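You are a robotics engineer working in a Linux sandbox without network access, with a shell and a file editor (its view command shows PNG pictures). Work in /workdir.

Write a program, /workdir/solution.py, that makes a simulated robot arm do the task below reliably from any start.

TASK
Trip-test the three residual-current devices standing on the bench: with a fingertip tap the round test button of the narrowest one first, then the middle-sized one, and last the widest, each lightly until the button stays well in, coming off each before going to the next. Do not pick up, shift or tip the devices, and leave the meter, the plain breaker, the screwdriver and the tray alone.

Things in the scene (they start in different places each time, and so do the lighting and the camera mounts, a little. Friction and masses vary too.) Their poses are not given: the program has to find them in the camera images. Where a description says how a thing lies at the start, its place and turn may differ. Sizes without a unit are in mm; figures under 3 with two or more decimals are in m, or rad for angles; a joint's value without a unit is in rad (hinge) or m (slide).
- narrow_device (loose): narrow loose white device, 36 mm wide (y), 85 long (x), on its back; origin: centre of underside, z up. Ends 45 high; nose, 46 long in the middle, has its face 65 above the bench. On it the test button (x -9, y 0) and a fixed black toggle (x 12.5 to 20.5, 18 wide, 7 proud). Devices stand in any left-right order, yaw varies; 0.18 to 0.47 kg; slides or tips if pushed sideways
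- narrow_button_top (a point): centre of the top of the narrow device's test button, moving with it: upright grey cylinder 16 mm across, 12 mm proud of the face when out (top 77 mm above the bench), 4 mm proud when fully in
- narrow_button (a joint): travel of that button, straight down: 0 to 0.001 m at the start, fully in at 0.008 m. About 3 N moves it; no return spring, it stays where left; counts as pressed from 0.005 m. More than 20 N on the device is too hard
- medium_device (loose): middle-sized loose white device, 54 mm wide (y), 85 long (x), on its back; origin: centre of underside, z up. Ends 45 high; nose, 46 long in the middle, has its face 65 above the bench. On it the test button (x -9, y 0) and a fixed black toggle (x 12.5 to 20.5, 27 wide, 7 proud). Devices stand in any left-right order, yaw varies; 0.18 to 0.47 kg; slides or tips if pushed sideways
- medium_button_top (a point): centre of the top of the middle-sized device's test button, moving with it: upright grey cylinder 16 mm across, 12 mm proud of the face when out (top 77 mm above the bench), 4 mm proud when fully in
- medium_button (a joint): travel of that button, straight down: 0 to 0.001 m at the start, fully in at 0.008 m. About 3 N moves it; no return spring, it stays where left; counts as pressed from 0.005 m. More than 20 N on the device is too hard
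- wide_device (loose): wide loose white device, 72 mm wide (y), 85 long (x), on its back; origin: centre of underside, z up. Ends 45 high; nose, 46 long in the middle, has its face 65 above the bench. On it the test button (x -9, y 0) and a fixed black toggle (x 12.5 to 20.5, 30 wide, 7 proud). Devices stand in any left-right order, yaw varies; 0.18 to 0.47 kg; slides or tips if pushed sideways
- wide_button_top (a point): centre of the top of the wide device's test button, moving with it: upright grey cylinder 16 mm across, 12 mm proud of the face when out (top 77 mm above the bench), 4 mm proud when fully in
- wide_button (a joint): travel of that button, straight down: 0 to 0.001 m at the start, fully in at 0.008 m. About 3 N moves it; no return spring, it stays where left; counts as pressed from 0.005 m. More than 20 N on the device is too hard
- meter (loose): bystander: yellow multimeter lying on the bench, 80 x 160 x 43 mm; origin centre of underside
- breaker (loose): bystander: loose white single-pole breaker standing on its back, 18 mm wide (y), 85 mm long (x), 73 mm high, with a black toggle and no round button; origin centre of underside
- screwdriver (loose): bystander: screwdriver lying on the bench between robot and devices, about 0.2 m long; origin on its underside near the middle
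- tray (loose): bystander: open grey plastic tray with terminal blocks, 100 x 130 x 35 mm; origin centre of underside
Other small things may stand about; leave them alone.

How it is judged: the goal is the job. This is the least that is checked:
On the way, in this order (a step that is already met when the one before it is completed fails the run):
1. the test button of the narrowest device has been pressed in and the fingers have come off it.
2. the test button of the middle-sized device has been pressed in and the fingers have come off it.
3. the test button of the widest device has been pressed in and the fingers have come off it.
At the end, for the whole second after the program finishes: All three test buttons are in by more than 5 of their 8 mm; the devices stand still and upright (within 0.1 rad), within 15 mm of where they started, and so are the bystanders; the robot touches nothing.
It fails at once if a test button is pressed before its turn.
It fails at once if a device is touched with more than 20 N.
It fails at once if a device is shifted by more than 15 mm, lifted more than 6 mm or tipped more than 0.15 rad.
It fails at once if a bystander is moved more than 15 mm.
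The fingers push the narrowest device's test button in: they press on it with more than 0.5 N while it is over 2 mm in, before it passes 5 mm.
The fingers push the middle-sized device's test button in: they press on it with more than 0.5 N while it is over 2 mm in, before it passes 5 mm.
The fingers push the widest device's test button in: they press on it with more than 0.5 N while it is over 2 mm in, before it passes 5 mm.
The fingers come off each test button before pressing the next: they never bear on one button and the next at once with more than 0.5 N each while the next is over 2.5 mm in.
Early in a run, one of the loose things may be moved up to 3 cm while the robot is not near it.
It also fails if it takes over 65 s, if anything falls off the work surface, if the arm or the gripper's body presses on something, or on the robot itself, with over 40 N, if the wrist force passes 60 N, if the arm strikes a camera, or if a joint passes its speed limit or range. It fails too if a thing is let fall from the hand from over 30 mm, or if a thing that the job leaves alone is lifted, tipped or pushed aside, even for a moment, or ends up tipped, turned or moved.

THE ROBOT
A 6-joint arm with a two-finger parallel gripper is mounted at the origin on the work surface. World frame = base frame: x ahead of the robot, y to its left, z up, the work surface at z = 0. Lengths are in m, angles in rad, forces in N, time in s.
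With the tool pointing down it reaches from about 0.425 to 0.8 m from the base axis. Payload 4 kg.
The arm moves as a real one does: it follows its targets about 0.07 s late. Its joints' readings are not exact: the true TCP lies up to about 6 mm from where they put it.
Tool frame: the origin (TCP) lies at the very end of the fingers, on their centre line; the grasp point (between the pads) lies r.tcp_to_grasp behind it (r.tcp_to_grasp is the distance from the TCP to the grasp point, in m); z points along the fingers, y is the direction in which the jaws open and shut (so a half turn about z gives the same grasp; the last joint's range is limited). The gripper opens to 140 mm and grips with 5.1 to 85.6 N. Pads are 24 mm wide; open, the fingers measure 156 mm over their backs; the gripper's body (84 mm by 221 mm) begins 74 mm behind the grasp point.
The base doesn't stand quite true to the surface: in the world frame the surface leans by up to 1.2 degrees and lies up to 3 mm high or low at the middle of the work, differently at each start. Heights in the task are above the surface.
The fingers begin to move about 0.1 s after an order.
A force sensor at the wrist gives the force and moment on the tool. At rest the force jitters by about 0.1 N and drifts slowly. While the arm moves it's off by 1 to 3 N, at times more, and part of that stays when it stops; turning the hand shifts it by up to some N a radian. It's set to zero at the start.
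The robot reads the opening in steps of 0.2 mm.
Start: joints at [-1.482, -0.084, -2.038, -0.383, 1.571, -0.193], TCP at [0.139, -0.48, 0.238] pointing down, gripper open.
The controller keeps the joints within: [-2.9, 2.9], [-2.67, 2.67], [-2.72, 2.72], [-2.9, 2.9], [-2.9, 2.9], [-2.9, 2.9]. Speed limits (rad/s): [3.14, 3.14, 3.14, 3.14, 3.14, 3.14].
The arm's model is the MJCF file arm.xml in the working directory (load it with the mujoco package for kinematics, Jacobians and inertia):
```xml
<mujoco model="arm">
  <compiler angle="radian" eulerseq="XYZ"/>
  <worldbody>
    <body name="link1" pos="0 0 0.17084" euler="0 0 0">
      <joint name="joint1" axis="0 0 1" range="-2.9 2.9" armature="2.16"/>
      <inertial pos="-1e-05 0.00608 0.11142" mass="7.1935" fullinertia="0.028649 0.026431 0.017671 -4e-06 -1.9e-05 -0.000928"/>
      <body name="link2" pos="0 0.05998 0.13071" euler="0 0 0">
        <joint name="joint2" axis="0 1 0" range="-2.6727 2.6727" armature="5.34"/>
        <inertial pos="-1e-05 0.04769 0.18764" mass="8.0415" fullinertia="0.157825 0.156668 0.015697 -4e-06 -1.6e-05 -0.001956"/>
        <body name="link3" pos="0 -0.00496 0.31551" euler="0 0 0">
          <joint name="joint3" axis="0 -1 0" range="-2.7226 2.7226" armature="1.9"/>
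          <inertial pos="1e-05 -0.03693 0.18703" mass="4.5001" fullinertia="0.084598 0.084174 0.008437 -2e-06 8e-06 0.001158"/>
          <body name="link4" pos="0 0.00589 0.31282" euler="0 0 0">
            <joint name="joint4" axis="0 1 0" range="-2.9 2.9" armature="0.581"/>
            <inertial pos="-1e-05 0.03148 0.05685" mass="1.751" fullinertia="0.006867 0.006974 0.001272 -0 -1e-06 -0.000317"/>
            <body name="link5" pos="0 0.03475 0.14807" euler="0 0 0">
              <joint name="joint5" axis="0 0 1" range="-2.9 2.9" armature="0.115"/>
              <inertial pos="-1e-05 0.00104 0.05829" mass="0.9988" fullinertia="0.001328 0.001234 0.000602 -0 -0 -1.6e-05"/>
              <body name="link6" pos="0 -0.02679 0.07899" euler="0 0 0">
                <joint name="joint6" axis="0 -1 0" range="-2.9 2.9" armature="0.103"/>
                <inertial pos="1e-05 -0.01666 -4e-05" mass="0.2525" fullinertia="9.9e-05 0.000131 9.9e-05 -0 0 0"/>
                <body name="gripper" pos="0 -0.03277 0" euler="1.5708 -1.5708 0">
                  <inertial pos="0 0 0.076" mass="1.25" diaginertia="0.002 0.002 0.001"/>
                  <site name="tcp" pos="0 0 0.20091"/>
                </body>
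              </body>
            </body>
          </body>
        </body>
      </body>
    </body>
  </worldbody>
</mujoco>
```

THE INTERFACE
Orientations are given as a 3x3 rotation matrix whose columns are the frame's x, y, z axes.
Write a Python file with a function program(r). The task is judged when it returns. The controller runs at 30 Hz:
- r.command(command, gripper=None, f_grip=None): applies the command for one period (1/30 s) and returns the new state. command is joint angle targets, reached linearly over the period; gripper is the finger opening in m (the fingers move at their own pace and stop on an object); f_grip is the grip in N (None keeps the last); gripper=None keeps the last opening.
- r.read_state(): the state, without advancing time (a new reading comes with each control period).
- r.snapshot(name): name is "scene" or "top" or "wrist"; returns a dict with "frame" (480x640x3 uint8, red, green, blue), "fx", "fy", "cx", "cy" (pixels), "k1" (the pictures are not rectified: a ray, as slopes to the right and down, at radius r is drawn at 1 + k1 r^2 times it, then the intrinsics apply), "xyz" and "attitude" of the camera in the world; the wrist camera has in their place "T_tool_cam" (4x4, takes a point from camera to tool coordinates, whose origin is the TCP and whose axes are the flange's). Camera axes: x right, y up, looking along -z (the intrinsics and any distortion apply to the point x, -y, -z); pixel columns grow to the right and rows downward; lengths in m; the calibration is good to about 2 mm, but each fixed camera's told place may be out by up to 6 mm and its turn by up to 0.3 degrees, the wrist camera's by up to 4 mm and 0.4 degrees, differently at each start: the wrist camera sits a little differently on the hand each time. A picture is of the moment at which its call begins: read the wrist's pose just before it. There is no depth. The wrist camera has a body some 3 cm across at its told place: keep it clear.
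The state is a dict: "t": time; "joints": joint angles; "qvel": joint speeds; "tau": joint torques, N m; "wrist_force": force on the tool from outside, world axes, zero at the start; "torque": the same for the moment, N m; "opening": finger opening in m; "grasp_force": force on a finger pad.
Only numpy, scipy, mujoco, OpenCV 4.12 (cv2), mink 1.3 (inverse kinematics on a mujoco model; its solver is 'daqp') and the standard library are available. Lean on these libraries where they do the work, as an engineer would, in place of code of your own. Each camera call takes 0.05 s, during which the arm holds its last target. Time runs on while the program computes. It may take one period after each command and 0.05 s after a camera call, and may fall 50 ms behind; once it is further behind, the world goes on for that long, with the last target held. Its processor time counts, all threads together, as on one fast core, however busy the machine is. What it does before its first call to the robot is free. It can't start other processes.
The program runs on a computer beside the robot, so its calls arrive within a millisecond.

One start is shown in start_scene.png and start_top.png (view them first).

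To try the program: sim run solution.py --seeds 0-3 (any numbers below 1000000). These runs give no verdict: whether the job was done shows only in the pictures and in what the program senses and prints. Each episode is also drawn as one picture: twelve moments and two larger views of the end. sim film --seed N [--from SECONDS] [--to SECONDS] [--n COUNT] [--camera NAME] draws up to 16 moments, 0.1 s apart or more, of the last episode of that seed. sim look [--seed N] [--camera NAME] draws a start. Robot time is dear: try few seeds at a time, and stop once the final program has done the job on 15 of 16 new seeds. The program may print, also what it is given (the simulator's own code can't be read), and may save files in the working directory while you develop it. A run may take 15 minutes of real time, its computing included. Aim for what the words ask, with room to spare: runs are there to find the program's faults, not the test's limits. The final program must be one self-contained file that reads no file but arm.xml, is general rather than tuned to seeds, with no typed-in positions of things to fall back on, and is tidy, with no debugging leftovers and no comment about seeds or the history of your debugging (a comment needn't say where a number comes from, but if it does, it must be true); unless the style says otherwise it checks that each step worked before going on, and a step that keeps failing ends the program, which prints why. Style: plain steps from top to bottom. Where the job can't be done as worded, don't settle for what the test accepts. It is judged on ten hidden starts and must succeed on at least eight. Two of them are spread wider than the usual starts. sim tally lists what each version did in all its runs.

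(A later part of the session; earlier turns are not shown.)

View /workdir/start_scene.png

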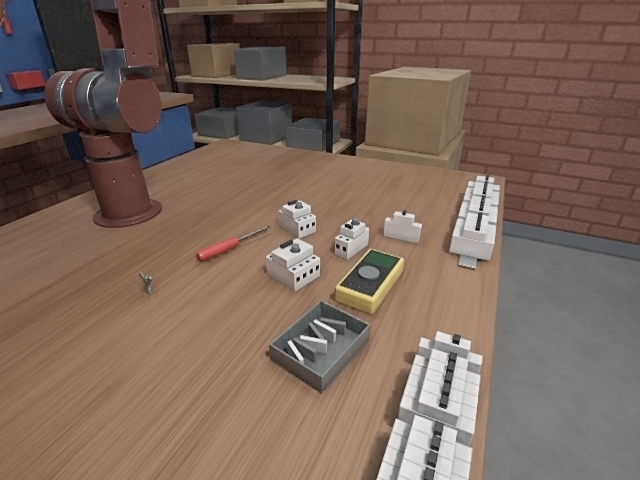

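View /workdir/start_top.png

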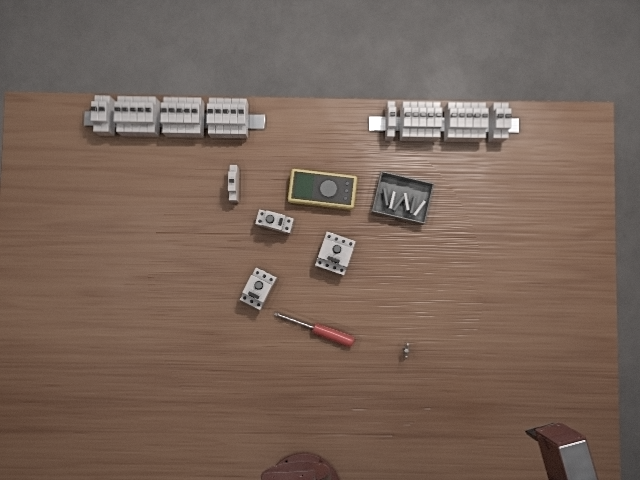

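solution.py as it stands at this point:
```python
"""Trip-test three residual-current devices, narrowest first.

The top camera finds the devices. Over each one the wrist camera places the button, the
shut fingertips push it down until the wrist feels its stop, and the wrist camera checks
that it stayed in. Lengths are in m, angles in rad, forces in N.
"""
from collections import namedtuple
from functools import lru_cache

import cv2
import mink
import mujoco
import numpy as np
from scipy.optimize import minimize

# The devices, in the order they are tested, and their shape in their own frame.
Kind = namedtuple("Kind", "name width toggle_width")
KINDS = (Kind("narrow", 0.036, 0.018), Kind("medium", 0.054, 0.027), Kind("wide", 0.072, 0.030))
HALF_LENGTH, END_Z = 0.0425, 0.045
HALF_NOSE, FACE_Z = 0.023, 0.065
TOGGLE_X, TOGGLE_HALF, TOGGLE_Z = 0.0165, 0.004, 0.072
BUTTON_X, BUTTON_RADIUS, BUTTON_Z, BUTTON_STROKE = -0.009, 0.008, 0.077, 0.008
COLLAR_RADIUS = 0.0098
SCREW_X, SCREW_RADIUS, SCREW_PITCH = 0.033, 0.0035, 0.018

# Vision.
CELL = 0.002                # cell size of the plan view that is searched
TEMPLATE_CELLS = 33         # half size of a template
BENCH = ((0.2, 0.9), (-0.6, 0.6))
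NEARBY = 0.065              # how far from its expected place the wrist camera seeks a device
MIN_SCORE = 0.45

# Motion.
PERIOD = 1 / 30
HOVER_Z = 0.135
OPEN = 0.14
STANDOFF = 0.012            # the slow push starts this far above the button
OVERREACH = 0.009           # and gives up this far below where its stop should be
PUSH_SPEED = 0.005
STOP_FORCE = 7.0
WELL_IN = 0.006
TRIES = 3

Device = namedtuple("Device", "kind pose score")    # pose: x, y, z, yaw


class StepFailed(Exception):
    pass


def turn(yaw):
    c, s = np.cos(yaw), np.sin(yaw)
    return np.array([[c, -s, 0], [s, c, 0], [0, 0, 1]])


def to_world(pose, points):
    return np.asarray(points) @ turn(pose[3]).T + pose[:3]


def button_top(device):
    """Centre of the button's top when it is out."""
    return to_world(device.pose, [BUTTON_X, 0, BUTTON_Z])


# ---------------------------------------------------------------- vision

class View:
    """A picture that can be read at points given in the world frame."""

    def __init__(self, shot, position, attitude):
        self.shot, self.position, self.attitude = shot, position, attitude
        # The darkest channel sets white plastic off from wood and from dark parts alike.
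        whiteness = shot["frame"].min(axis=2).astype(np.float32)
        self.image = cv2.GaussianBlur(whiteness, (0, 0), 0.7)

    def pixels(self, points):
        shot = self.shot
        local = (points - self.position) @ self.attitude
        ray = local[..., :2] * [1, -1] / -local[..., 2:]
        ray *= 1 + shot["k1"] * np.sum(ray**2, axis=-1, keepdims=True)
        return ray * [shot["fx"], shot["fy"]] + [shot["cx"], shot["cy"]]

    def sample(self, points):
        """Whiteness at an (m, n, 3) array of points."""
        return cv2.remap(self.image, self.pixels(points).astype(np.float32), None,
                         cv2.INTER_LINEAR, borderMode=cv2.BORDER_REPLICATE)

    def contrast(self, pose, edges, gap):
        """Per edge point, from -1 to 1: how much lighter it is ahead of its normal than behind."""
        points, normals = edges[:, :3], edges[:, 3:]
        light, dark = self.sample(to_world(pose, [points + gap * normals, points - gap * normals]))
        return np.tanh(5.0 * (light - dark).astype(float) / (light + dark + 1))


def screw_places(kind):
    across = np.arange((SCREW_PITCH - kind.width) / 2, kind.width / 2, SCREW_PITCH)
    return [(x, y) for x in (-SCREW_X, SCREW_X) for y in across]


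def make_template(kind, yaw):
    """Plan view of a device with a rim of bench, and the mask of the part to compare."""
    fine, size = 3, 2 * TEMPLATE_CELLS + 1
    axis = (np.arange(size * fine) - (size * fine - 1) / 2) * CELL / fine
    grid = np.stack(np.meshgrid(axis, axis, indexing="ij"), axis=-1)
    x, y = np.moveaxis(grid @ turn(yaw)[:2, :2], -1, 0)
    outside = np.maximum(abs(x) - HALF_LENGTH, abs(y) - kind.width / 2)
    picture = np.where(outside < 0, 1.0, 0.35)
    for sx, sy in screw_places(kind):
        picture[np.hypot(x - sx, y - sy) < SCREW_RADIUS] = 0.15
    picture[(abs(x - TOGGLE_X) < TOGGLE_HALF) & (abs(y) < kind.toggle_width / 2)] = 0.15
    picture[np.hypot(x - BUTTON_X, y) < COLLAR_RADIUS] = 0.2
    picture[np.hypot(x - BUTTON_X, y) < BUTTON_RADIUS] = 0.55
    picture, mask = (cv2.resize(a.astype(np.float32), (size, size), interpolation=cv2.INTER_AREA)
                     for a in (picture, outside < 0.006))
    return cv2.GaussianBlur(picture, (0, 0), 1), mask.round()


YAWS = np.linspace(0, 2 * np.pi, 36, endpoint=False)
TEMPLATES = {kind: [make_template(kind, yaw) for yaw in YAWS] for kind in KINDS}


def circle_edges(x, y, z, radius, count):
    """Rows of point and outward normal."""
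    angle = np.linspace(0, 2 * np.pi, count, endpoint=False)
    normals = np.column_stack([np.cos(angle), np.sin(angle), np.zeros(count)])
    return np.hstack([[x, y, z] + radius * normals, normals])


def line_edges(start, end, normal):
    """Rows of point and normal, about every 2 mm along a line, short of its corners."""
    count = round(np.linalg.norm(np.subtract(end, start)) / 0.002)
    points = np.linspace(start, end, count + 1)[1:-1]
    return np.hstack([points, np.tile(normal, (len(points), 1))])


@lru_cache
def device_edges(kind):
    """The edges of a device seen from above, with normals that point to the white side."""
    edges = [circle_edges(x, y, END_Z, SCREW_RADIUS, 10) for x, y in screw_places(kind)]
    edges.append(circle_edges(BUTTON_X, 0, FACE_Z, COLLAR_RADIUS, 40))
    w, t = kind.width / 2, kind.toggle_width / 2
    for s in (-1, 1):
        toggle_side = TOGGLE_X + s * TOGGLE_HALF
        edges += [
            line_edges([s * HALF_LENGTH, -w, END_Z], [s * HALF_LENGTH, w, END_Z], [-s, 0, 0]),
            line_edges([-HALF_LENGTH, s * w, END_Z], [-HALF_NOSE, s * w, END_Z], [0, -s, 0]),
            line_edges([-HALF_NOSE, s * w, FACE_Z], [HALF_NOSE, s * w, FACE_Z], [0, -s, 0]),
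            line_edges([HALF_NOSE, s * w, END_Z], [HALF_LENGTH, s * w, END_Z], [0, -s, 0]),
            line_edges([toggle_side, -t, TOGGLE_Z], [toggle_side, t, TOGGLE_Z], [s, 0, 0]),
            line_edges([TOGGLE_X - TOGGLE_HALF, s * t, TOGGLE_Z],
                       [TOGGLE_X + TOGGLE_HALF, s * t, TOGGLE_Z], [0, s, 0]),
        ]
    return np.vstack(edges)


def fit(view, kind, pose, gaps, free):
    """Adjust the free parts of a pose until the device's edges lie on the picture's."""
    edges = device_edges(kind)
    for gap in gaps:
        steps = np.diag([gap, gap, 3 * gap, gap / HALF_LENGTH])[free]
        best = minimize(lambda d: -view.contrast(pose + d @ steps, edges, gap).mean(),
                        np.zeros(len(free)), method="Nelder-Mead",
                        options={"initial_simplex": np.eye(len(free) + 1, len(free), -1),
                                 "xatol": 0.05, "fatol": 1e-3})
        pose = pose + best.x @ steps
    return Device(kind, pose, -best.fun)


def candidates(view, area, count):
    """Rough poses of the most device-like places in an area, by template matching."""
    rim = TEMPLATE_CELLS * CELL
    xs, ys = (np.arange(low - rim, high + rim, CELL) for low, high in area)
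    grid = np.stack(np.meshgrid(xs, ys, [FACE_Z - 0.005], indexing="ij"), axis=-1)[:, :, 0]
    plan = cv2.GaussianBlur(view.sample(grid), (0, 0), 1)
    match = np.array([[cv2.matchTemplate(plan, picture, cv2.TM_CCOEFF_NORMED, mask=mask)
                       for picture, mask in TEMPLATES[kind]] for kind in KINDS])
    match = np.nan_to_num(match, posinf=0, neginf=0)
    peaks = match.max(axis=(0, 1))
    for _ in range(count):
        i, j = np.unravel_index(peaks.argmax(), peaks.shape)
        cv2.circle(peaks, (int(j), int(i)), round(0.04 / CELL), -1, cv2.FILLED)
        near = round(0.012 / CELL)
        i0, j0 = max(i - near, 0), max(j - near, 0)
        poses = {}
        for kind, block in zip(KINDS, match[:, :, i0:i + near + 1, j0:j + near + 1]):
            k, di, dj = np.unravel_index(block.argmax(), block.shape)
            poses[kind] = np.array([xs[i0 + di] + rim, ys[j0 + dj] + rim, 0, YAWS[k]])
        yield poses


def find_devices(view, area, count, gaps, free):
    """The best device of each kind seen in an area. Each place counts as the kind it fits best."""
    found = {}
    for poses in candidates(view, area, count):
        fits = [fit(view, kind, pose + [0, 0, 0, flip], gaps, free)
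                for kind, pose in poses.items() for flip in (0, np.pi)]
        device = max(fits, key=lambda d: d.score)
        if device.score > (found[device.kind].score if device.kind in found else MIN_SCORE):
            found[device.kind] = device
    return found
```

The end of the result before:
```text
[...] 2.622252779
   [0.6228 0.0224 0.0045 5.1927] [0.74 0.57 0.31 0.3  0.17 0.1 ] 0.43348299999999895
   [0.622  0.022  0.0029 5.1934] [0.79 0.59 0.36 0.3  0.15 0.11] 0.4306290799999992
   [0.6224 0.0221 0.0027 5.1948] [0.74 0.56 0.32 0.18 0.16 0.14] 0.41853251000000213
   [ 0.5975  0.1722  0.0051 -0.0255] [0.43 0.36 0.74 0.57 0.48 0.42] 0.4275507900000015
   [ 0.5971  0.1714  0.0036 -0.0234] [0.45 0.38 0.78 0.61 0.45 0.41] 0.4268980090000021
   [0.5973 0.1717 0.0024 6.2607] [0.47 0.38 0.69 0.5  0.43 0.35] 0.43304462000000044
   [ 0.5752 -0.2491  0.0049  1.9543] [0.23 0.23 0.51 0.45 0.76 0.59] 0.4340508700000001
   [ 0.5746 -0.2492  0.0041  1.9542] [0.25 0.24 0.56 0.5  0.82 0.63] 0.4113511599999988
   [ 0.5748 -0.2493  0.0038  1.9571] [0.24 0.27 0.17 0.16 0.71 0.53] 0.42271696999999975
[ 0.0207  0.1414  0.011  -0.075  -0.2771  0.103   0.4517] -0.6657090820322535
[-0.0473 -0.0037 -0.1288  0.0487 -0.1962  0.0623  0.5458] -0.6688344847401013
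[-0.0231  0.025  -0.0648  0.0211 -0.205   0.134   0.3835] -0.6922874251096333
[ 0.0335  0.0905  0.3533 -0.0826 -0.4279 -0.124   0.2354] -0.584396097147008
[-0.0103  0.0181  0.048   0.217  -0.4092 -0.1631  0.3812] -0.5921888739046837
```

```bash
cd /workdir; sed -i 's/^COLLAR_RADIUS = 0.0098/COLLAR_RADIUS = 0.010/; s/= 0.033, 0.0035, 0.018/= 0.03275, 0.0035, 0.018/' solution.py
cat >> solution.py <<'E'


def button_depth(view, device):
    """How far the button is in, from where the rim of its top shows against the collar."""
    depths = np.arange(-0.003, BUTTON_STROKE + 0.003, 0.0002)
    rims = (circle_edges(BUTTON_X, 0, BUTTON_Z - depth, BUTTON_RADIUS, 60) for depth in depths)
    scores = []
    for rim in rims:
        # On the side that faces the camera the light top stands against its own dark flank.
        towards = (view.position - button_top(device)) @ turn(device.pose[3])
        facing = rim[:, 3:5] @ towards[:2] > 0.4 * np.linalg.norm(towards[:2])
        scores.append(-view.contrast(device.pose, rim[facing], 0.0006).mean())
    return depths[np.argmax(scores)]


# ---------------------------------------------------------------- motion

class Arm:
    """Moves the TCP with the fingers pointing down. Yaw is the heading of the tool's x axis."""

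    def __init__(self, r):
        self.r = r
        model = mujoco.MjModel.from_xml_path("arm.xml")
        self.target, self.measured = mink.Configuration(model), mink.Configuration(model)
        self.task = mink.FrameTask("tcp", "site", position_cost=1.0, orientation_cost=1.0)
        self.camera_shift = np.zeros(3)     # correction to the wrist camera's place, tool frame
        self.target.update(r.read_state()["joints"])
        tool = self.tool_pose()
        self.place, self.yaw = tool[:3, 3], np.arctan2(tool[1, 0], tool[0, 0])

    def tool_pose(self):
        self.measured.update(self.r.read_state()["joints"])
        return self.measured.get_transform_frame_to_world("tcp", "site").as_matrix()

    def step(self, place, yaw, gripper=None):
        """Command a pose for one period."""
        rotation = mink.SO3.from_matrix(turn(yaw) @ np.diag([1, -1, -1]))
        self.task.set_target(mink.SE3.from_rotation_and_translation(rotation, place))
        for _ in range(3):
            velocity = mink.solve_ik(self.target, [self.task], PERIOD, "daqp", damping=1e-6)
            self.target.integrate_inplace(velocity, PERIOD)
        if np.linalg.norm(self.task.compute_error(self.target)) > 0.002:
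            raise StepFailed(f"the arm cannot reach {np.round(place, 3)}")
        self.place, self.yaw = np.array(place), yaw
        return self.r.command(self.target.q, gripper=gripper)

    def move(self, place, yaw, gripper=None):
        """Move smoothly, along an arc about the base so as to keep clear of it."""
        start, end = (np.array([np.hypot(p[0], p[1]), np.arctan2(p[1], p[0]), p[2], heading])
                      for p, heading in ((self.place, self.yaw), (place, yaw)))
        change = end - start
        wrist_turn = change[3] - change[1]
        duration = 0.5 + max(np.linalg.norm(place - self.place) / 0.35, abs(wrist_turn) / 1.5)
        for u in np.linspace(0, 1, round(duration / PERIOD) + 1)[1:]:
            radius, bearing, z, heading = start + change * u**3 * (10 - 15 * u + 6 * u**2)
            self.step(turn(bearing) @ [radius, 0, z], heading, gripper)

    def hold(self, duration):
        """Stand still; returns the mean force over the later half of that time."""
        forces = [self.step(self.place, self.yaw)["wrist_force"]
                  for _ in range(round(duration / PERIOD))]
        return np.mean(forces[len(forces) // 2:], axis=0)

    def await_opening(self, opening):
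        for _ in range(round(3 / PERIOD)):
            if abs(self.step(self.place, self.yaw, opening)["opening"] - opening) < 0.002:
                return
        raise StepFailed(f"the fingers did not reach an opening of {opening * 1000:.0f} mm")

    def wrist_view(self):
        self.hold(0.3)
        tool = self.tool_pose()
        shot = self.r.snapshot("wrist")
        camera = tool @ shot["T_tool_cam"]
        return View(shot, camera[:3, 3] + tool[:3, :3] @ self.camera_shift, camera[:3, :3])


# ---------------------------------------------------------------- steps

def survey(arm):
    """Find all three devices with the top camera."""
    for _ in range(TRIES):
        shot = arm.r.snapshot("top")
        view = View(shot, shot["xyz"], shot["attitude"])
        found = find_devices(view, BENCH, count=6, gaps=(0.004, 0.0025), free=[0, 1, 3])
        missing = [kind.name for kind in KINDS if kind not in found]
        if not missing:
            return [found[kind] for kind in KINDS]
    raise StepFailed(f"the top camera did not find the {' and the '.join(missing)} device")


def look(arm, device):
    """Find a device again with the wrist camera; returns it and the view."""
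    area = [(centre - NEARBY, centre + NEARBY) for centre in device.pose[:2]]
    for attempt in range(TRIES):
        view = arm.wrist_view()
        found = find_devices(view, area, count=1 + attempt, gaps=(0.004, 0.002, 0.001),
                             free=[0, 1, 2, 3])
        if device.kind in found:
            return found[device.kind], view
    raise StepFailed(f"the wrist camera did not find the {device.kind.name} device")


def hover(arm, device):
    """Bring the open hand over the button, until the wrist camera agrees that it is there.

    The jaws lie along the device, so that the shut fingers turn their thin side to the toggle.
    """
    for _ in range(TRIES):
        x, y, _ = button_top(device)
        bearing = np.arctan2(y, x)
        yaw = bearing + (device.pose[3] - bearing) % np.pi - np.pi / 2
        if abs(arm.yaw - bearing) < 2 and np.cos(arm.yaw - yaw) < -0.9:
            yaw += np.pi * np.sign(arm.yaw - yaw)   # the other way round is as good, and nearer
        arm.move(np.array([x, y, HOVER_Z]), yaw, OPEN)
        device, view = look(arm, device)
        off_centre = np.linalg.norm((button_top(device) - arm.place)[:2])
        if off_centre < 0.015 and abs(np.cos(device.pose[3] - yaw)) < 0.15:
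            return device, view
    raise StepFailed(f"the hand did not settle over the {device.kind.name} device")


def calibrate(arm, device):
    """Correct the wrist camera's place: a button must not seem to move when the hand turns."""
    before, axes_before = button_top(device), arm.tool_pose()[:2, :2]
    bearing = np.arctan2(arm.place[1], arm.place[0])
    arm.move(arm.place, arm.yaw - np.copysign(2.2, arm.yaw - bearing))
    device, _ = look(arm, device)
    after, axes_after = button_top(device), arm.tool_pose()[:2, :2]
    shift = np.linalg.solve(axes_before - axes_after, (after - before)[:2])
    if np.linalg.norm(shift) > 0.012:
        raise StepFailed("two wrist views of the same button disagree")
    arm.camera_shift[:2] += shift


def tap(arm, device):
    """Push the button down to its stop and come off it; returns the greatest force felt."""
    top = button_top(device)
    above = np.array([top[0], top[1], HOVER_Z])
    arm.move(above, arm.yaw, 0.0)
    arm.move(top + [0, 0, STANDOFF], arm.yaw)
    arm.await_opening(0.0)
    rest = arm.hold(0.3)
    force = 0.0
    while force < STOP_FORCE and arm.place[2] > top[2] - BUTTON_STROKE - OVERREACH:
        state = arm.step(arm.place - [0, 0, PUSH_SPEED * PERIOD], arm.yaw)
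        force = state["wrist_force"][2] - rest[2]
    arm.move(top + [0, 0, STANDOFF], arm.yaw)
    arm.move(above, arm.yaw, OPEN)
    arm.await_opening(OPEN)
    return force


def trip(arm, device):
    """Tap a device's button until the wrist camera sees that it has stayed well in."""
    device, view = hover(arm, device)
    for _ in range(1):
        print("before", button_depth(view, device), device)
        force = tap(arm, device)
        device, view = look(arm, device)
        depth = button_depth(view, device)
        print(f"{device.kind.name}: tapped with {force:.1f} N, button {depth * 1000:.1f} mm in", device)


def program(r):
    arm = Arm(r)
    try:
        devices = survey(arm)
        devices[0], _ = hover(arm, devices[0])
        calibrate(arm, devices[0])
        print(arm.camera_shift)
        for device in devices:
            trip(arm, device)
        print("All three test buttons are in.")
    except StepFailed as reason:
        print(f"Stopped: {reason}.")
E
cat > wrap.txt <<'E'


import pickle
_program = program
class _R:
    def __init__(s, r): s.r=r; s.log=[]; s.shots=[]; s.marks=[]
    def read_state(s): return s.r.read_state()
    def command(s,q,gripper=None,f_grip=None):
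        st=s.r.command(q,gripper=gripper,f_grip=f_grip); s.log.append((np.array(q),st)); return st
    def snapshot(s,n):
        st=s.r.read_state(); c=s.r.snapshot(n); s.shots.append((n,st,c)); return c
_looks=[]
_look=look
def look(arm,device,*a,**k):
    d,v=_look(arm,device,*a,**k); _looks.append((arm.r.read_state()['t'],KINDS.index(d.kind),d.pose,d.score,v.shot,v.position,v.attitude)); return d,v
def program(r):
    w=_R(r)
    try: _program(w)
    finally:
        n='%.5f'%w.shots[0][2]['xyz'][0]; print('log',n)
        pickle.dump((w.log,w.shots[0],_looks),open('/workdir/data/run_%s.pkl'%n,'wb'))
E
cat solution.py wrap.txt > dev.py; sim run dev.py --seeds 1
cat > plot.py <<'E'
import pickle,sys,mujoco,mink,numpy as np
np.set_printoptions(precision=2,suppress=True,linewidth=150)
c=mink.Configuration(mujoco.MjModel.from_xml_path('arm.xml'))
def fk(q): c.update(q); return c.get_transform_frame_to_world('tcp','site').translation()
log,top,looks=pickle.load(open(sys.argv[1],'rb'))
for i,(q,s) in enumerate(log):
    p=fk(s['joints'])
    if p[2]<.097 and (i%3==0 or s['wrist_force'][2]>4.5): print('%.2f'%s['t'],'cmd %.2f z %.2f'%(fk(q)[2]*1e3,p[2]*1e3),s['wrist_force'],'%.3f'%s['opening'])
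E
python3 plot.py data/run_*.pkl
```

```text
seed 1: ran (43.3 s, 7.55 s of it while the program computed)
  peaks (forces smoothed over 0.04 s; joint_speed as a share of its limit): {'wrist_N': 10.37, 'joint_speed': 0.66}
  printed:
    [0.00183074 0.00278844 0.        ]
    before 0.0020000000000000026 Device(kind=Kind(name='narrow', width=0.036, toggle_width=0.018), pose=array([6.25674892e-01, 2.07422500e-02, 4.06336780e-03, 5.19429678e+00]), score=np.float64(0.7609310518102705))
    narrow: tapped with 8.3 N, button 8.0 mm in Device(kind=Kind(name='narrow', width=0.036, toggle_width=0.018), pose=array([6.25996854e-01, 2.07661516e-02, 3.29157956e-03, 5.19901358e+00]), score=np.float64(0.785592556249045))
    before 0.009600000000000004 Device(kind=Kind(name='medium', width=0.054, toggle_width=0.027), pose=array([ 0.60015577,  0.17372202,  0.0035367 , -0.02232133]), score=np.float64(0.7521490615255408))
    medium: tapped with 8.8 N, button 8.2 mm in Device(kind=Kind(name='medium', width=0.054, toggle_width=0.027), pose=array([ 0.59931784,  0.17343153,  0.00371824, -0.01743858]), score=np.float64(0.8013096396453937))
    before 0.001400000000000002 Device(kind=Kind(name='wide', width=0.072, toggle_width=0.03), pose=array([ 0.57754248, -0.25152427,  0.00423594,  1.95558102]), score=np.float64(0.7822207249648802))
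    wide: tapped with 8.5 N, button 9.2 mm in Device(kind=Kind(name='wide', width=0.072, toggle_width=0.03), pose=array([ 0.5768629 , -0.25122353,  0.00389643,  1.94875443]), score=np.float64(0.7908900726681254))
    All three test buttons are in.
    log 0.51917
seed 1 drawn, picture: /workdir/pics/film_4_1.png
1 run
14.19 cmd 93.48 z 93.75 [ 1.19  4.53 -0.2 ] 0.000
14.29 cmd 93.06 z 91.76 [-0.09  5.31 -0.54] 0.000
14.39 cmd 93.06 z 92.88 [0.2  4.88 0.33] 0.000
14.49 cmd 93.06 z 92.72 [-0.09  5.32 -0.55] 0.000
14.59 cmd 93.06 z 93.07 [ 0.17  5.25 -0.42] 0.000
14.69 cmd 92.56 z 93.10 [ 0.23  5.08 -0.47] 0.000
14.79 cmd 92.06 z 93.35 [ 0.34  4.89 -0.22] 0.000
14.89 cmd 91.56 z 93.00 [ 0.37  5.04 -0.13] 0.000
14.99 cmd 91.06 z 91.87 [ 0.16  4.94 -0.07] 0.000
15.09 cmd 90.56 z 91.14 [0.18 4.56 0.  ] 0.000
15.19 cmd 90.06 z 90.55 [ 0.04  4.64 -0.38] 0.000
15.29 cmd 89.56 z 89.97 [ 0.03  4.97 -0.46] 0.000
15.39 cmd 89.06 z 89.43 [ 0.29  4.77 -0.19] 0.000
15.49 cmd 88.56 z 88.91 [ 0.28  4.72 -0.2 ] 0.000
15.59 cmd 88.06 z 88.39 [ 0.03  4.79 -0.46] 0.000
15.69 cmd 87.56 z 87.89 [ 0.14  4.9  -0.56] 0.000
15.79 cmd 87.06 z 87.39 [ 0.04  5.02 -0.47] 0.000
15.89 cmd 86.56 z 86.89 [-0.2   4.96 -0.6 ] 0.000
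15.99 cmd 86.06 z 86.39 [-0.18  4.76 -0.32] 0.000
16.09 cmd 85.56 z 85.88 [-0.37  4.6  -0.24] 0.000
16.19 cmd 85.06 z 85.38 [-0.19  4.75 -0.16] 0.000
16.29 cmd 84.56 z 84.88 [-0.03  5.08 -0.  ] 0.000
16.39 cmd 84.06 z 84.39 [ 0.01  4.92 -0.15] 0.000
16.49 cmd 83.56 z 83.88 [-0.16  4.89 -0.11] 0.000
16.59 cmd 83.06 z 83.39 [-0.07  5.02 -0.06] 0.000
16.69 cmd 82.56 z 82.88 [0.07 4.86 0.17] 0.000
16.79 cmd 82.06 z 82.39 [-0.09  4.9  -0.04] 0.000
16.89 cmd 81.56 z 81.88 [ 0.2   4.98 -0.07] 0.000
16.99 cmd 81.06 z 81.38 [-0.17  4.88  0.05] 0.000
17.09 cmd 80.56 z 80.89 [-0.01  4.86 -0.17] 0.000
17.19 cmd 80.06 z 80.39 [ 0.03  5.44 -0.32] 0.000
17.29 cmd 79.56 z 79.88 [ 0.12  4.92 -0.08] 0.000
17.39 cmd 79.06 z 79.38 [ 0.26  4.81 -0.45] 0.000
17.49 cmd 78.56 z 78.88 [ 0.4   4.94 -0.15] 0.000
17.59 cmd 78.06 z 78.39 [ 0.23  5.2  -0.16] 0.000
17.69 cmd 77.56 z 77.88 [ 0.19  5.33 -0.25] 0.000
17.79 cmd 77.06 z 77.88 [-1.32  5.78  2.76] 0.000
17.89 cmd 76.56 z 77.45 [-1.14  5.94  3.19] 0.000
17.99 cmd 76.06 z 76.66 [-1.46  5.32  2.68] 0.000
18.09 cmd 75.56 z 76.09 [-1.09  5.03  2.86] 0.000
18.19 cmd 75.06 z 75.51 [-0.96  4.91  3.16] 0.000
18.29 cmd 74.56 z 74.97 [-0.94  4.76  2.8 ] 0.000
18.39 cmd 74.06 z 74.44 [-0.83  4.74  2.89] 0.000
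18.49 cmd 73.56 z 73.93 [-1.45  4.9   3.07] 0.000
18.59 cmd 73.06 z 73.41 [-1.25  4.97  2.71] 0.000
18.69 cmd 72.56 z 72.90 [-0.83  4.67  2.89] 0.000
18.79 cmd 72.06 z 72.40 [-1.12  4.82  2.77] 0.000
18.89 cmd 71.56 z 71.89 [-1.1   4.58  2.95] 0.000
18.99 cmd 71.06 z 71.38 [-0.97  4.63  2.81] 0.000
19.09 cmd 70.56 z 70.87 [-1.01  4.38  2.71] 0.000
19.16 cmd 70.23 z 70.59 [-2.45  4.41  5.1 ] 0.000
19.19 cmd 70.06 z 70.65 [-1.61  4.9   3.86] 0.000
19.23 cmd 69.90 z 70.65 [-2.32  5.05  6.03] 0.000
19.26 cmd 69.73 z 70.68 [-2.36  5.11  6.31] 0.000
19.29 cmd 69.56 z 70.64 [-0.79  4.82  3.75] 0.000
19.32 cmd 69.40 z 70.56 [-2.82  5.21  7.86] 0.000
19.36 cmd 69.44 z 70.52 [-1.81  4.43  6.84] 0.000
19.39 cmd 69.72 z 70.55 [-1.51  4.88  5.8 ] 0.000
19.43 cmd 70.38 z 70.52 [-2.33  5.01  7.99] 0.000
19.46 cmd 71.49 z 70.55 [-1.2   4.92  6.29] 0.000
19.49 cmd 73.07 z 70.59 [2.2  4.55 2.82] 0.000
19.59 cmd 79.93 z 71.73 [-0.37  4.9  -2.03] 0.000
19.69 cmd 87.39 z 80.69 [-0.67  4.25  0.11] 0.000
19.79 cmd 92.08 z 90.22 [1.19 4.25 0.81] 0.000
19.89 cmd 93.06 z 93.78 [0.31 4.84 0.2 ] 0.000
19.99 cmd 94.35 z 93.01 [-0.02  4.87 -0.66] 0.000
20.09 cmd 100.80 z 93.94 [-0.25  5.03 -2.06] 0.014
24.41 cmd 92.59 z 91.77 [-2.74  5.77 -1.71] 0.000
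24.51 cmd 92.54 z 91.80 [-2.23  5.53 -0.46] 0.000
24.61 cmd 92.54 z 92.10 [-2.6   5.51 -0.44] 0.000
24.71 cmd 92.54 z 92.48 [-2.54  5.96 -0.01] 0.000
24.81 cmd 92.37 z 92.50 [-2.65  5.68 -0.18] 0.000
24.91 cmd 91.87 z 92.65 [-2.65  5.46 -0.21] 0.000
25.01 cmd 91.37 z 92.86 [-2.27  5.46  0.07] 0.000
25.11 cmd 90.87 z 92.08 [-2.27  5.63  0.16] 0.000
25.21 cmd 90.37 z 91.06 [-2.68  5.69  0.26] 0.000
25.31 cmd 89.87 z 90.42 [-2.46  5.63  0.14] 0.000
25.41 cmd 89.37 z 89.83 [-2.68  5.58 -0.1 ] 0.000
25.51 cmd 88.87 z 89.26 [-2.53  5.86 -0.37] 0.000
25.61 cmd 88.37 z 88.73 [-2.55  5.73 -0.08] 0.000
25.71 cmd 87.87 z 88.22 [-2.21  5.66 -0.26] 0.000
25.81 cmd 87.37 z 87.70 [-2.65  5.85 -0.11] 0.000
25.91 cmd 86.87 z 87.20 [-2.61  5.9  -0.3 ] 0.000
26.01 cmd 86.37 z 86.70 [-2.51  5.64 -0.09] 0.000
26.11 cmd 85.87 z 86.19 [-2.47  5.38 -0.28] 0.000
26.21 cmd 85.37 z 85.69 [-2.4   5.74 -0.39] 0.000
26.31 cmd 84.87 z 85.19 [-2.35  5.44 -0.43] 0.000
26.41 cmd 84.37 z 84.70 [-2.81  5.35 -0.44] 0.000
26.51 cmd 83.87 z 84.19 [-2.83  5.57 -0.5 ] 0.000
26.61 cmd 83.37 z 83.69 [-2.7   5.51 -0.48] 0.000
26.71 cmd 82.87 z 83.19 [-2.93  5.38  0.01] 0.000
26.81 cmd 82.37 z 82.69 [-2.67  5.24  0.07] 0.000
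26.91 cmd 81.87 z 82.19 [-2.74  5.34  0.05] 0.000
27.01 cmd 81.37 z 81.69 [-2.72  5.58 -0.21] 0.000
27.11 cmd 80.87 z 81.20 [-2.77  5.19 -0.12] 0.000
27.21 cmd 80.37 z 80.69 [-2.59  5.23 -0.32] 0.000
27.31 cmd 79.87 z 80.19 [-2.71  5.28 -0.37] 0.000
27.41 cmd 79.37 z 79.69 [-2.77  5.68 -0.26] 0.000
27.51 cmd 78.87 z 79.19 [-2.67  5.34 -0.18] 0.000
27.61 cmd 78.37 z 78.69 [-2.82  5.58  0.33] 0.000
27.71 cmd 77.87 z 78.62 [-4.48  5.23  2.9 ] 0.000
27.81 cmd 77.37 z 78.21 [-4.4   5.38  3.12] 0.000
27.91 cmd 76.87 z 77.63 [-3.71  5.57  2.64] 0.000
28.01 cmd 76.37 z 77.06 [-3.14  5.6   2.94] 0.000
28.11 cmd 75.87 z 76.53 [-2.66  5.73  2.9 ] 0.000
28.21 cmd 75.37 z 76.00 [-2.39  5.89  2.72] 0.000
28.31 cmd 74.87 z 75.48 [-2.18  5.72  2.7 ] 0.000
28.41 cmd 74.37 z 74.96 [-1.8   5.42  2.59] 0.000
28.51 cmd 73.87 z 74.44 [-1.45  5.54  3.07] 0.000
28.61 cmd 73.37 z 73.93 [-1.42  5.51  2.79] 0.000
28.71 cmd 72.87 z 73.41 [-1.45  5.75  2.48] 0.000
28.81 cmd 72.37 z 72.90 [-0.87  5.77  2.67] 0.000
28.91 cmd 71.87 z 72.38 [-0.92  5.91  2.57] 0.000
29.01 cmd 71.37 z 71.87 [-0.47  6.33  2.73] 0.000
29.11 cmd 70.87 z 71.36 [-0.31  6.35  2.39] 0.000
29.21 cmd 70.37 z 70.89 [-2.01  6.16  5.17] 0.000
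29.24 cmd 70.20 z 70.89 [-3.36  5.95  5.68] 0.000
29.27 cmd 70.04 z 70.85 [-5.31  5.5   8.49] 0.000
29.31 cmd 70.08 z 70.83 [-6.74  5.11  9.96] 0.000
29.34 cmd 70.34 z 70.82 [-6.58  5.12  9.65] 0.000
29.38 cmd 70.97 z 70.83 [-6.42  5.46  9.77] 0.000
29.41 cmd 72.03 z 70.83 [-5.47  5.62  8.95] 0.000
29.51 cmd 77.64 z 71.02 [-2.69  5.43 -1.14] 0.000
29.61 cmd 84.93 z 76.24 [-2.29  5.53 -1.37] 0.000
29.71 cmd 90.54 z 86.75 [-1.52  5.42  0.83] 0.000
29.81 cmd 92.49 z 92.42 [-2.92  5.57  0.28] 0.000
29.91 cmd 92.96 z 92.69 [-2.47  5.38 -0.29] 0.000
30.01 cmd 97.54 z 92.36 [-2.32  5.62 -0.95] 0.008
34.99 cmd 93.65 z 93.82 [ 0.25  4.   -0.69] 0.000
35.09 cmd 93.24 z 91.91 [ 0.59  4.77 -0.56] 0.000
35.19 cmd 93.24 z 93.04 [0.54 4.63 0.42] 0.000
35.29 cmd 93.24 z 92.81 [ 0.31  4.81 -0.49] 0.000
35.39 cmd 93.24 z 93.21 [ 0.37  4.75 -0.21] 0.000
35.49 cmd 92.74 z 93.21 [ 0.25  4.51 -0.04] 0.000
35.59 cmd 92.24 z 93.45 [ 0.07  4.59 -0.19] 0.000
35.69 cmd 91.74 z 93.18 [0.52 4.63 0.27] 0.000
35.79 cmd 91.24 z 92.15 [0.22 4.62 0.18] 0.000
35.89 cmd 90.74 z 91.34 [0.05 4.78 0.13] 0.000
35.99 cmd 90.24 z 90.74 [0.17 4.61 0.4 ] 0.000
36.09 cmd 89.74 z 90.16 [ 0.2   4.77 -0.25] 0.000
36.19 cmd 89.24 z 89.61 [0.03 4.75 0.06] 0.000
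36.29 cmd 88.74 z 89.09 [0.27 5.06 0.12] 0.000
36.39 cmd 88.24 z 88.57 [0.5  4.38 0.1 ] 0.000
36.49 cmd 87.74 z 88.06 [ 0.43  4.55 -0.06] 0.000
36.59 cmd 87.24 z 87.57 [ 0.21  4.51 -0.42] 0.000
36.69 cmd 86.74 z 87.06 [0.47 4.26 0.1 ] 0.000
36.79 cmd 86.24 z 86.56 [ 0.38  4.46 -0.45] 0.000
36.89 cmd 85.74 z 86.06 [ 0.1   4.38 -0.09] 0.000
36.99 cmd 85.24 z 85.55 [0.32 4.45 0.09] 0.000
37.09 cmd 84.74 z 85.06 [0.41 4.32 0.19] 0.000
37.19 cmd 84.24 z 84.56 [ 0.45  4.65 -0.14] 0.000
37.29 cmd 83.74 z 84.05 [ 0.59  4.68 -0.08] 0.000
37.39 cmd 83.24 z 83.56 [ 0.56  5.19 -0.22] 0.000
37.49 cmd 82.74 z 83.06 [ 0.71  4.77 -0.23] 0.000
37.59 cmd 82.24 z 82.56 [ 0.55  5.06 -0.04] 0.000
37.69 cmd 81.74 z 82.06 [ 0.56  4.72 -0.27] 0.000
37.79 cmd 81.24 z 81.56 [ 0.58  4.72 -0.29] 0.000
37.89 cmd 80.74 z 81.06 [0.45 4.91 0.02] 0.000
37.99 cmd 80.24 z 80.55 [ 0.48  4.93 -0.32] 0.000
38.09 cmd 79.74 z 80.06 [ 0.33  4.86 -0.25] 0.000
38.19 cmd 79.24 z 79.56 [ 0.62  4.89 -0.45] 0.000
38.29 cmd 78.74 z 79.26 [-0.06  5.22  1.02] 0.000
38.39 cmd 78.24 z 79.12 [-0.65  5.33  2.96] 0.000
38.49 cmd 77.74 z 78.57 [-0.25  5.34  2.73] 0.000
38.59 cmd 77.24 z 77.99 [-0.02  5.23  2.68] 0.000
38.69 cmd 76.74 z 77.44 [0.28 5.07 2.87] 0.000
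38.79 cmd 76.24 z 76.90 [0.4  4.78 3.21] 0.000
38.89 cmd 75.74 z 76.37 [0.57 4.56 2.63] 0.000
38.99 cmd 75.24 z 75.85 [0.9  4.27 2.99] 0.000
39.09 cmd 74.74 z 75.34 [1.02 4.48 3.1 ] 0.000
39.19 cmd 74.24 z 74.83 [1.41 4.3  3.09] 0.000
39.29 cmd 73.74 z 74.31 [1.27 3.97 2.83] 0.000
39.39 cmd 73.24 z 73.80 [1.38 3.83 2.95] 0.000
39.49 cmd 72.74 z 73.29 [1.53 3.68 2.82] 0.000
39.59 cmd 72.24 z 72.77 [2.06 3.65 2.95] 0.000
39.69 cmd 71.74 z 72.24 [1.97 3.3  2.96] 0.000
39.79 cmd 71.24 z 71.63 [0.79 4.27 5.29] 0.000
39.83 cmd 71.07 z 71.62 [-0.7   4.73  5.32] 0.000
39.86 cmd 70.90 z 71.59 [-2.73  5.63  8.29] 0.000
39.89 cmd 70.94 z 71.57 [-3.88  6.24  9.31] 0.000
39.92 cmd 71.21 z 71.57 [-3.05  5.72  9.01] 0.000
39.96 cmd 71.83 z 71.57 [-2.87  5.59  8.54] 0.000
39.99 cmd 72.88 z 71.58 [-2.53  5.42  8.58] 0.000
40.09 cmd 78.45 z 71.76 [-0.4   4.17 -1.39] 0.000
40.19 cmd 85.69 z 76.90 [-0.11  5.84 -1.6 ] 0.000
40.29 cmd 91.26 z 87.52 [1.04 4.89 1.16] 0.000
40.39 cmd 93.19 z 93.20 [0.5  4.97 1.25] 0.000
40.49 cmd 93.65 z 93.39 [ 0.5  4.8 -0.2] 0.000
40.59 cmd 98.16 z 93.04 [ 0.62  4.5  -1.53] 0.008
```

```bash
cd /workdir; cat > v2.py <<'E'
import pickle,sys
from solution import *
rows=[]
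for f in sys.argv[1:]:
    log,top,looks=pickle.load(open(f,'rb')); out=[]
    for t,k,pose,sc,shot,pos,att in looks[-6:]:
        v=View(shot,pos,att); d=Device(KINDS[k],pose,sc); u=v.pixels(button_top(d)).round().astype(int)
        I=cv2.resize(shot['frame'][u[1]-32:u[1]+28,u[0]-30:u[0]+30,::-1],None,fx=5,fy=5,interpolation=cv2.INTER_CUBIC); J=I.copy()
        for z,r,c in ((.077,.008,(0,255,0)),(.069,.008,(0,0,255)),(.065,.01,(255,0,0))):
            for p in v.pixels(to_world(pose,circle_edges(BUTTON_X,0,z,r,24)[:,:3])): cv2.circle(J,tuple(((p-u+[30.5,32.5])*5).astype(int).tolist()),1,c,-1)
        out.append(np.vstack([I,J]))
    rows.append(np.hstack(out))
cv2.imwrite('m.png',np.vstack(rows))
E
python3 v2.py data/run_*.pkl; sim film --seed 1 --from 16.5 --to 20.5 --n 6 --camera wrist
```

View /workdir/m.png

```text
picture: /workdir/pics/part_0_1.png
```

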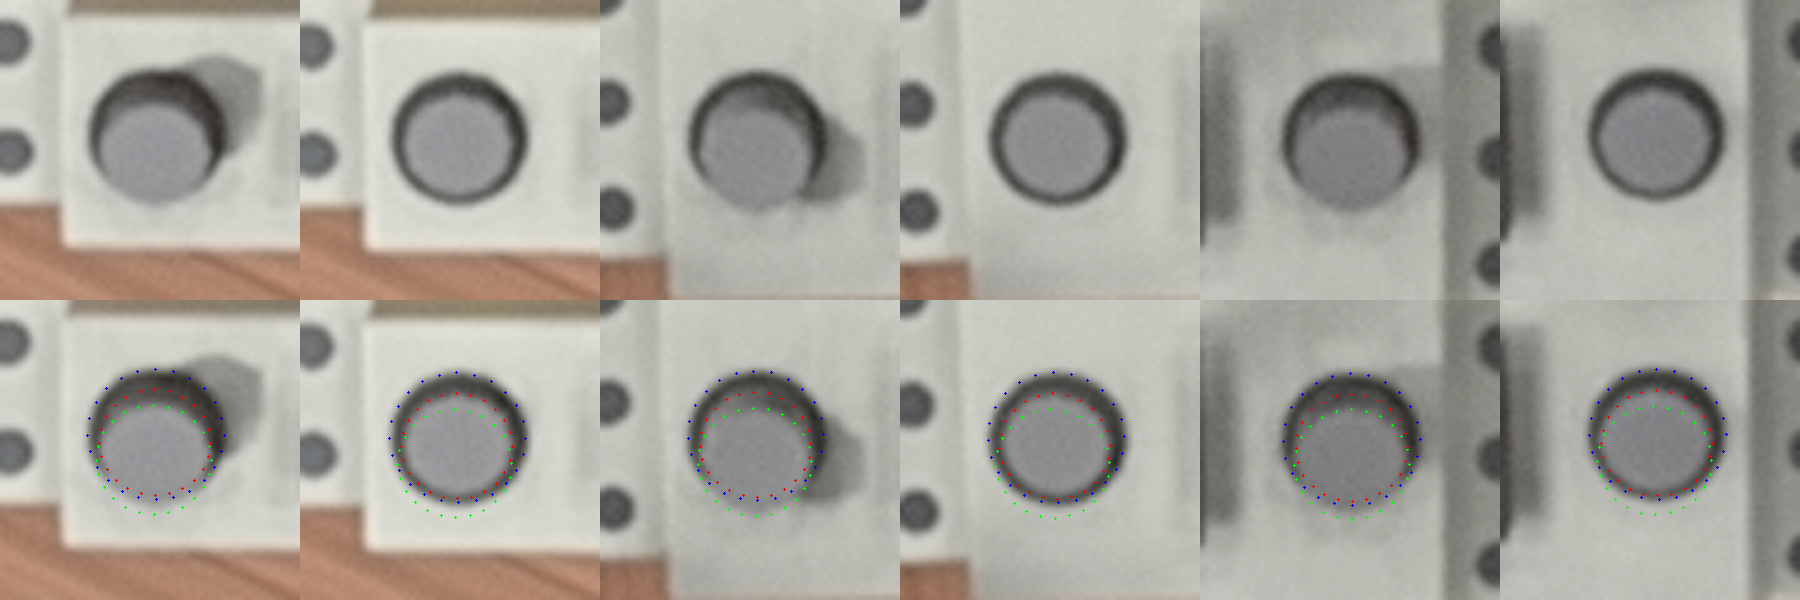

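```bash
cd /workdir; python3 - <<'E'
import re
s=open('solution.py').read()
def rep(name,new):
    global s
    a=s.index('def '+name+'('); m=re.search(r'\n\n\n',s[a:]); b=a+m.start() if m else len(s)
    s=s[:a]+new.strip('\n')+(s[b:] if m else '\n')
rep('button_depth','''
def button_depth(view, device):
    """How far the button is in, from where the rim of its top shows in a slanting view."""
    sight = (button_top(device) - view.position) @ turn(device.pose[3])

    def score(depth):
        # The grey top is lighter than the collar and darker than the face beyond the collar.
        rim = circle_edges(BUTTON_X, 0, BUTTON_Z - depth, BUTTON_RADIUS, 60)
        backdrop = rim[:, :3] + sight * (FACE_Z - rim[0, 2]) / sight[2]
        on_collar = np.hypot(backdrop[:, 0] - BUTTON_X, backdrop[:, 1]) < COLLAR_RADIUS
        return np.mean(np.where(on_collar, -1, 1) * view.contrast(device.pose, rim, 0.0006))

    return max(np.arange(-0.003, BUTTON_STROKE + 0.003, 0.0002), key=score)
''')
rep('hover','''
def hover(arm, device):
    """Bring the open hand over the button, until the wrist camera agrees that it is there.

    The jaws lie along the device, so that the shut fingers turn their thin side to the toggle.
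    Of the two such turns, the one that keeps the wrist camera away from the arm is taken.
    """
    for _ in range(TRIES):
        x, y, _ = button_top(device)
        bearing = np.arctan2(y, x)
        preferred = np.clip(arm.yaw, bearing - 0.15, bearing + 0.15)
        yaw = preferred + (device.pose[3] - preferred) % np.pi - np.pi / 2
        arm.move(np.array([x, y, HOVER_Z]), yaw, OPEN)
        device, _ = look(arm, device)
        off_centre = np.linalg.norm((button_top(device) - arm.place)[:2])
        if off_centre < 0.015 and abs(np.cos(device.pose[3] - yaw)) < 0.15:
            return device
    raise StepFailed(f"the hand did not settle over the {device.kind.name} device")
''')
rep('calibrate','''
def calibrate(arm, device):
    """Correct the wrist camera's place: a button must not seem to move when the hand turns."""
    for _ in range(TRIES):
        device = hover(arm, device)
        before, axes_before = button_top(device), arm.tool_pose()[:2, :2]
        bearing = np.arctan2(arm.place[1], arm.place[0])
        arm.move(arm.place, bearing - np.copysign(np.pi / 2, arm.yaw - bearing))
        device, _ = look(arm, device)
        after, axes_after = button_top(device), arm.tool_pose()[:2, :2]
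        shift = np.linalg.solve(axes_before - axes_after, (after - before)[:2])
        if np.linalg.norm(shift) < MAX_CAMERA_SHIFT:
            arm.camera_shift[:2] += shift
            return device
    raise StepFailed("two wrist views of the same button keep disagreeing")
''')
rep('tap','''
def tap(arm, device, stop_force):
    """Push the button down with the shut fingertips until it resists, then come off it."""
    top = button_top(device)
    above, start = np.array([top[0], top[1], HOVER_Z]), top + [0, 0, STANDOFF]
    arm.move(above, arm.yaw, SHUT)
    arm.await_opening(SHUT)
    arm.move(start, arm.yaw)
    rest = arm.hold(0.4)
    while arm.place[2] > top[2] - BUTTON_STROKE - OVERREACH:
        state = arm.step(arm.place - [0, 0, PUSH_SPEED * PERIOD], arm.yaw)
        if state["wrist_force"][2] - rest[2] > stop_force:
            break
    arm.move(above, arm.yaw)
    arm.await_opening(OPEN)
''')
rep('trip','''
def trip(arm, device):
    """Tap a device's button until the wrist camera sees that it has stayed well in."""
    device = hover(arm, device)
    for stop_force in STOP_FORCES:
        tap(arm, device, stop_force)
        device, view = look(arm, device)
        depth = button_depth(view, device)
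        print(f"The {device.kind.name} device's button looks {depth * 1000:.1f} mm in.")
        if depth > WELL_IN:
            return
    raise StepFailed(f"the {device.kind.name} device's button did not stay in")
''')
rep('program','''
def program(r):
    arm = Arm(r)
    try:
        narrow, medium, wide = survey(arm)
        narrow = calibrate(arm, narrow)
        trip(arm, narrow)
        trip(arm, medium)
        trip(arm, wide)
        print("All three test buttons are in.")
    except StepFailed as reason:
        print(f"Stopped: {reason}.")
''')
s=s.replace("MIN_SCORE = 0.45\n","MIN_SCORE = 0.5             # least mean edge contrast that counts as a device\nMAX_CAMERA_SHIFT = 0.012    # greatest believable error in the wrist camera's place\n")
s=s.replace("OPEN = 0.14\n","OPEN, SHUT = 0.14, 0.0\n").replace("STANDOFF = 0.012 ","STANDOFF = 0.010 ").replace("PUSH_SPEED = 0.005","PUSH_SPEED = 0.004")
s=s.replace("STOP_FORCE = 7.0\n","STOP_FORCES = (6, 8, 10)    # force that ends the push, on the first tap and on repeats\n")
open('solution.py','w').write(s)
E
cat > ana.py <<'E'
import pickle,sys
from solution import *
c=mink.Configuration(mujoco.MjModel.from_xml_path('arm.xml'))
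def fk(q): c.update(q); return c.get_transform_frame_to_world('tcp','site').translation()
for f in sys.argv[1:]:
    log,top,looks=pickle.load(open(f,'rb')); print(f,'looks',len(looks),'scores',np.round([l[3] for l in looks],2))
    v=View(top[2],top[2]['xyz'],top[2]['attitude']); F=find_devices(v,BENCH,6,(.004,.0025),[0,1,3])
    t=np.array([s['t'] for q,s in log]); P=np.array([fk(s['joints']) for q,s in log]); W=np.array([s['wrist_force'] for q,s in log])
    for k in range(3):
        L=[l for l in looks if l[1]==k][-2:]
        if len(L)<2: continue
        D=[Device(KINDS[k],l[2],l[3]) for l in L]; dep=[button_depth(View(*l[4:]),d)*1e3 for l,d in zip(L,D)]
        top_=button_top(D[0]); i=np.where((t>L[0][0])&(t<L[1][0])&(P[:,2]<top_[2]+.0115))[0]
        w=W[i]-W[i[4:14]].mean(0); on=i[np.argmax(np.convolve(w[:,2]>1.6,np.ones(4),'valid')==4)]
        print('  %d top %.2f off %4.1f r %.2f | depth %4.1f -> %4.1f | contact-pred %4.1f stroke %.1f Fz %.1f Fxy %.1f | moved %.1f mm %.3f'%(k,F[KINDS[k]].score,np.linalg.norm((F[KINDS[k]].pose-D[0].pose)[:2])*1e3,np.hypot(*top_[:2]),*dep,(P[on,2]-top_[2])*1e3,(P[on,2]-P[i,2].min())*1e3,w[:,2].max(),np.hypot(w[:,0],w[:,1]).max(),np.linalg.norm((D[0].pose-D[1].pose)[:2])*1e3,(D[0].pose[3]-D[1].pose[3]+np.pi)%(2*np.pi)-np.pi))
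E
python3 ana.py data/run_*; mkdir -p old; mv data/run_* old/; cat solution.py wrap.txt > dev.py; sim run dev.py --seeds 2-5; python3 ana.py data/run_*; python3 v2.py data/run_*
```

View /workdir/m.png

```text
data/run_0.51917.pkl looks 8 scores [0.77 0.74 0.76 0.79 0.75 0.8  0.78 0.79]
  0 top 0.86 off  8.2 r 0.62 | depth  2.6 -> 10.4 | contact-pred -3.2 stroke 7.4 Fz 8.3 Fxy 2.9 | moved 0.3 mm -0.005
  1 top 0.89 off  6.2 r 0.62 | depth  9.0 -> 10.2 | contact-pred -1.9 stroke 7.8 Fz 10.0 Fxy 4.2 | moved 0.9 mm -0.005
  2 top 0.87 off 10.7 r 0.64 | depth  2.4 -> 10.8 | contact-pred -2.0 stroke 7.6 Fz 9.2 Fxy 4.4 | moved 0.7 mm 0.007
seed 2: ran (17.48 s, 7.78 s of it while the program computed)
  peaks (forces smoothed over 0.04 s; joint_speed as a share of its limit): {'wrist_N': 1.42, 'joint_speed': 0.67}
  printed:
    Stopped: the wrist camera did not find the narrow device.
    log 0.48857
seed 3: ran (47.11 s, 7.59 s of it while the program computed)
  peaks (forces smoothed over 0.04 s; joint_speed as a share of its limit): {'wrist_N': 9.41, 'joint_speed': 0.64}
  printed:
    The narrow device's button looks 9.4 mm in.
    The medium device's button looks 10.2 mm in.
    The wide device's button looks 9.4 mm in.
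    All three test buttons are in.
    log 0.49374
seed 4: ran (43.23 s, 7.58 s of it while the program computed)
  peaks (forces smoothed over 0.04 s; joint_speed as a share of its limit): {'wrist_N': 9.71, 'joint_speed': 0.71}
  printed:
    The narrow device's button looks 9.8 mm in.
    The medium device's button looks 10.8 mm in.
    The wide device's button looks 10.8 mm in.
    All three test buttons are in.
    log 0.52935
seed 5: ran (44.69 s, 7.71 s of it while the program computed)
  peaks (forces smoothed over 0.04 s; joint_speed as a share of its limit): {'wrist_N': 8.88, 'joint_speed': 0.63}
  printed:
    The narrow device's button looks 9.8 mm in.
    The medium device's button looks 9.8 mm in.
    The wide device's button looks 10.2 mm in.
    All three test buttons are in.
    log 0.50012
seed 2 drawn, picture: /workdir/pics/film_8_2.png
seed 3 drawn, picture: /workdir/pics/film_8_3.png
seed 4 drawn, picture: /workdir/pics/film_8_4.png
seed 5 drawn, picture: /workdir/pics/film_8_5.png
4 run
data/run_0.48857.pkl looks 2 scores [0.77 0.73]
/workdir/ana.py:14: RuntimeWarning: Mean of empty slice.
  w=W[i]-W[i[4:14]].mean(0); on=i[np.argmax(np.convolve(w[:,2]>1.6,np.ones(4),'valid')==4)]
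numpy/_core/_methods.py:136: RuntimeWarning: invalid value encountered in divide
  ret = um.true_divide(
Traceback (most recent call last):
  File "/workdir/ana.py", line 14, in <module>
    w=W[i]-W[i[4:14]].mean(0); on=i[np.argmax(np.convolve(w[:,2]>1.6,np.ones(4),'valid')==4)]
                                              ~~~~~~~~~~~^^^^^^^^^^^^^^^^^^^^^^^^^^^^^^^
ValueError: v cannot be empty
Traceback (most recent call last):
  File "/workdir/v2.py", line 13, in <module>
    cv2.imwrite('m.png',np.vstack(rows))
                        ~~~~~~~~~^^^^^^
ValueError: all the input array dimensions except for the concatenation axis must match exactly, but along dimension 1, the array at index 0 has size 600 and the array at index 1 has size 1800
```

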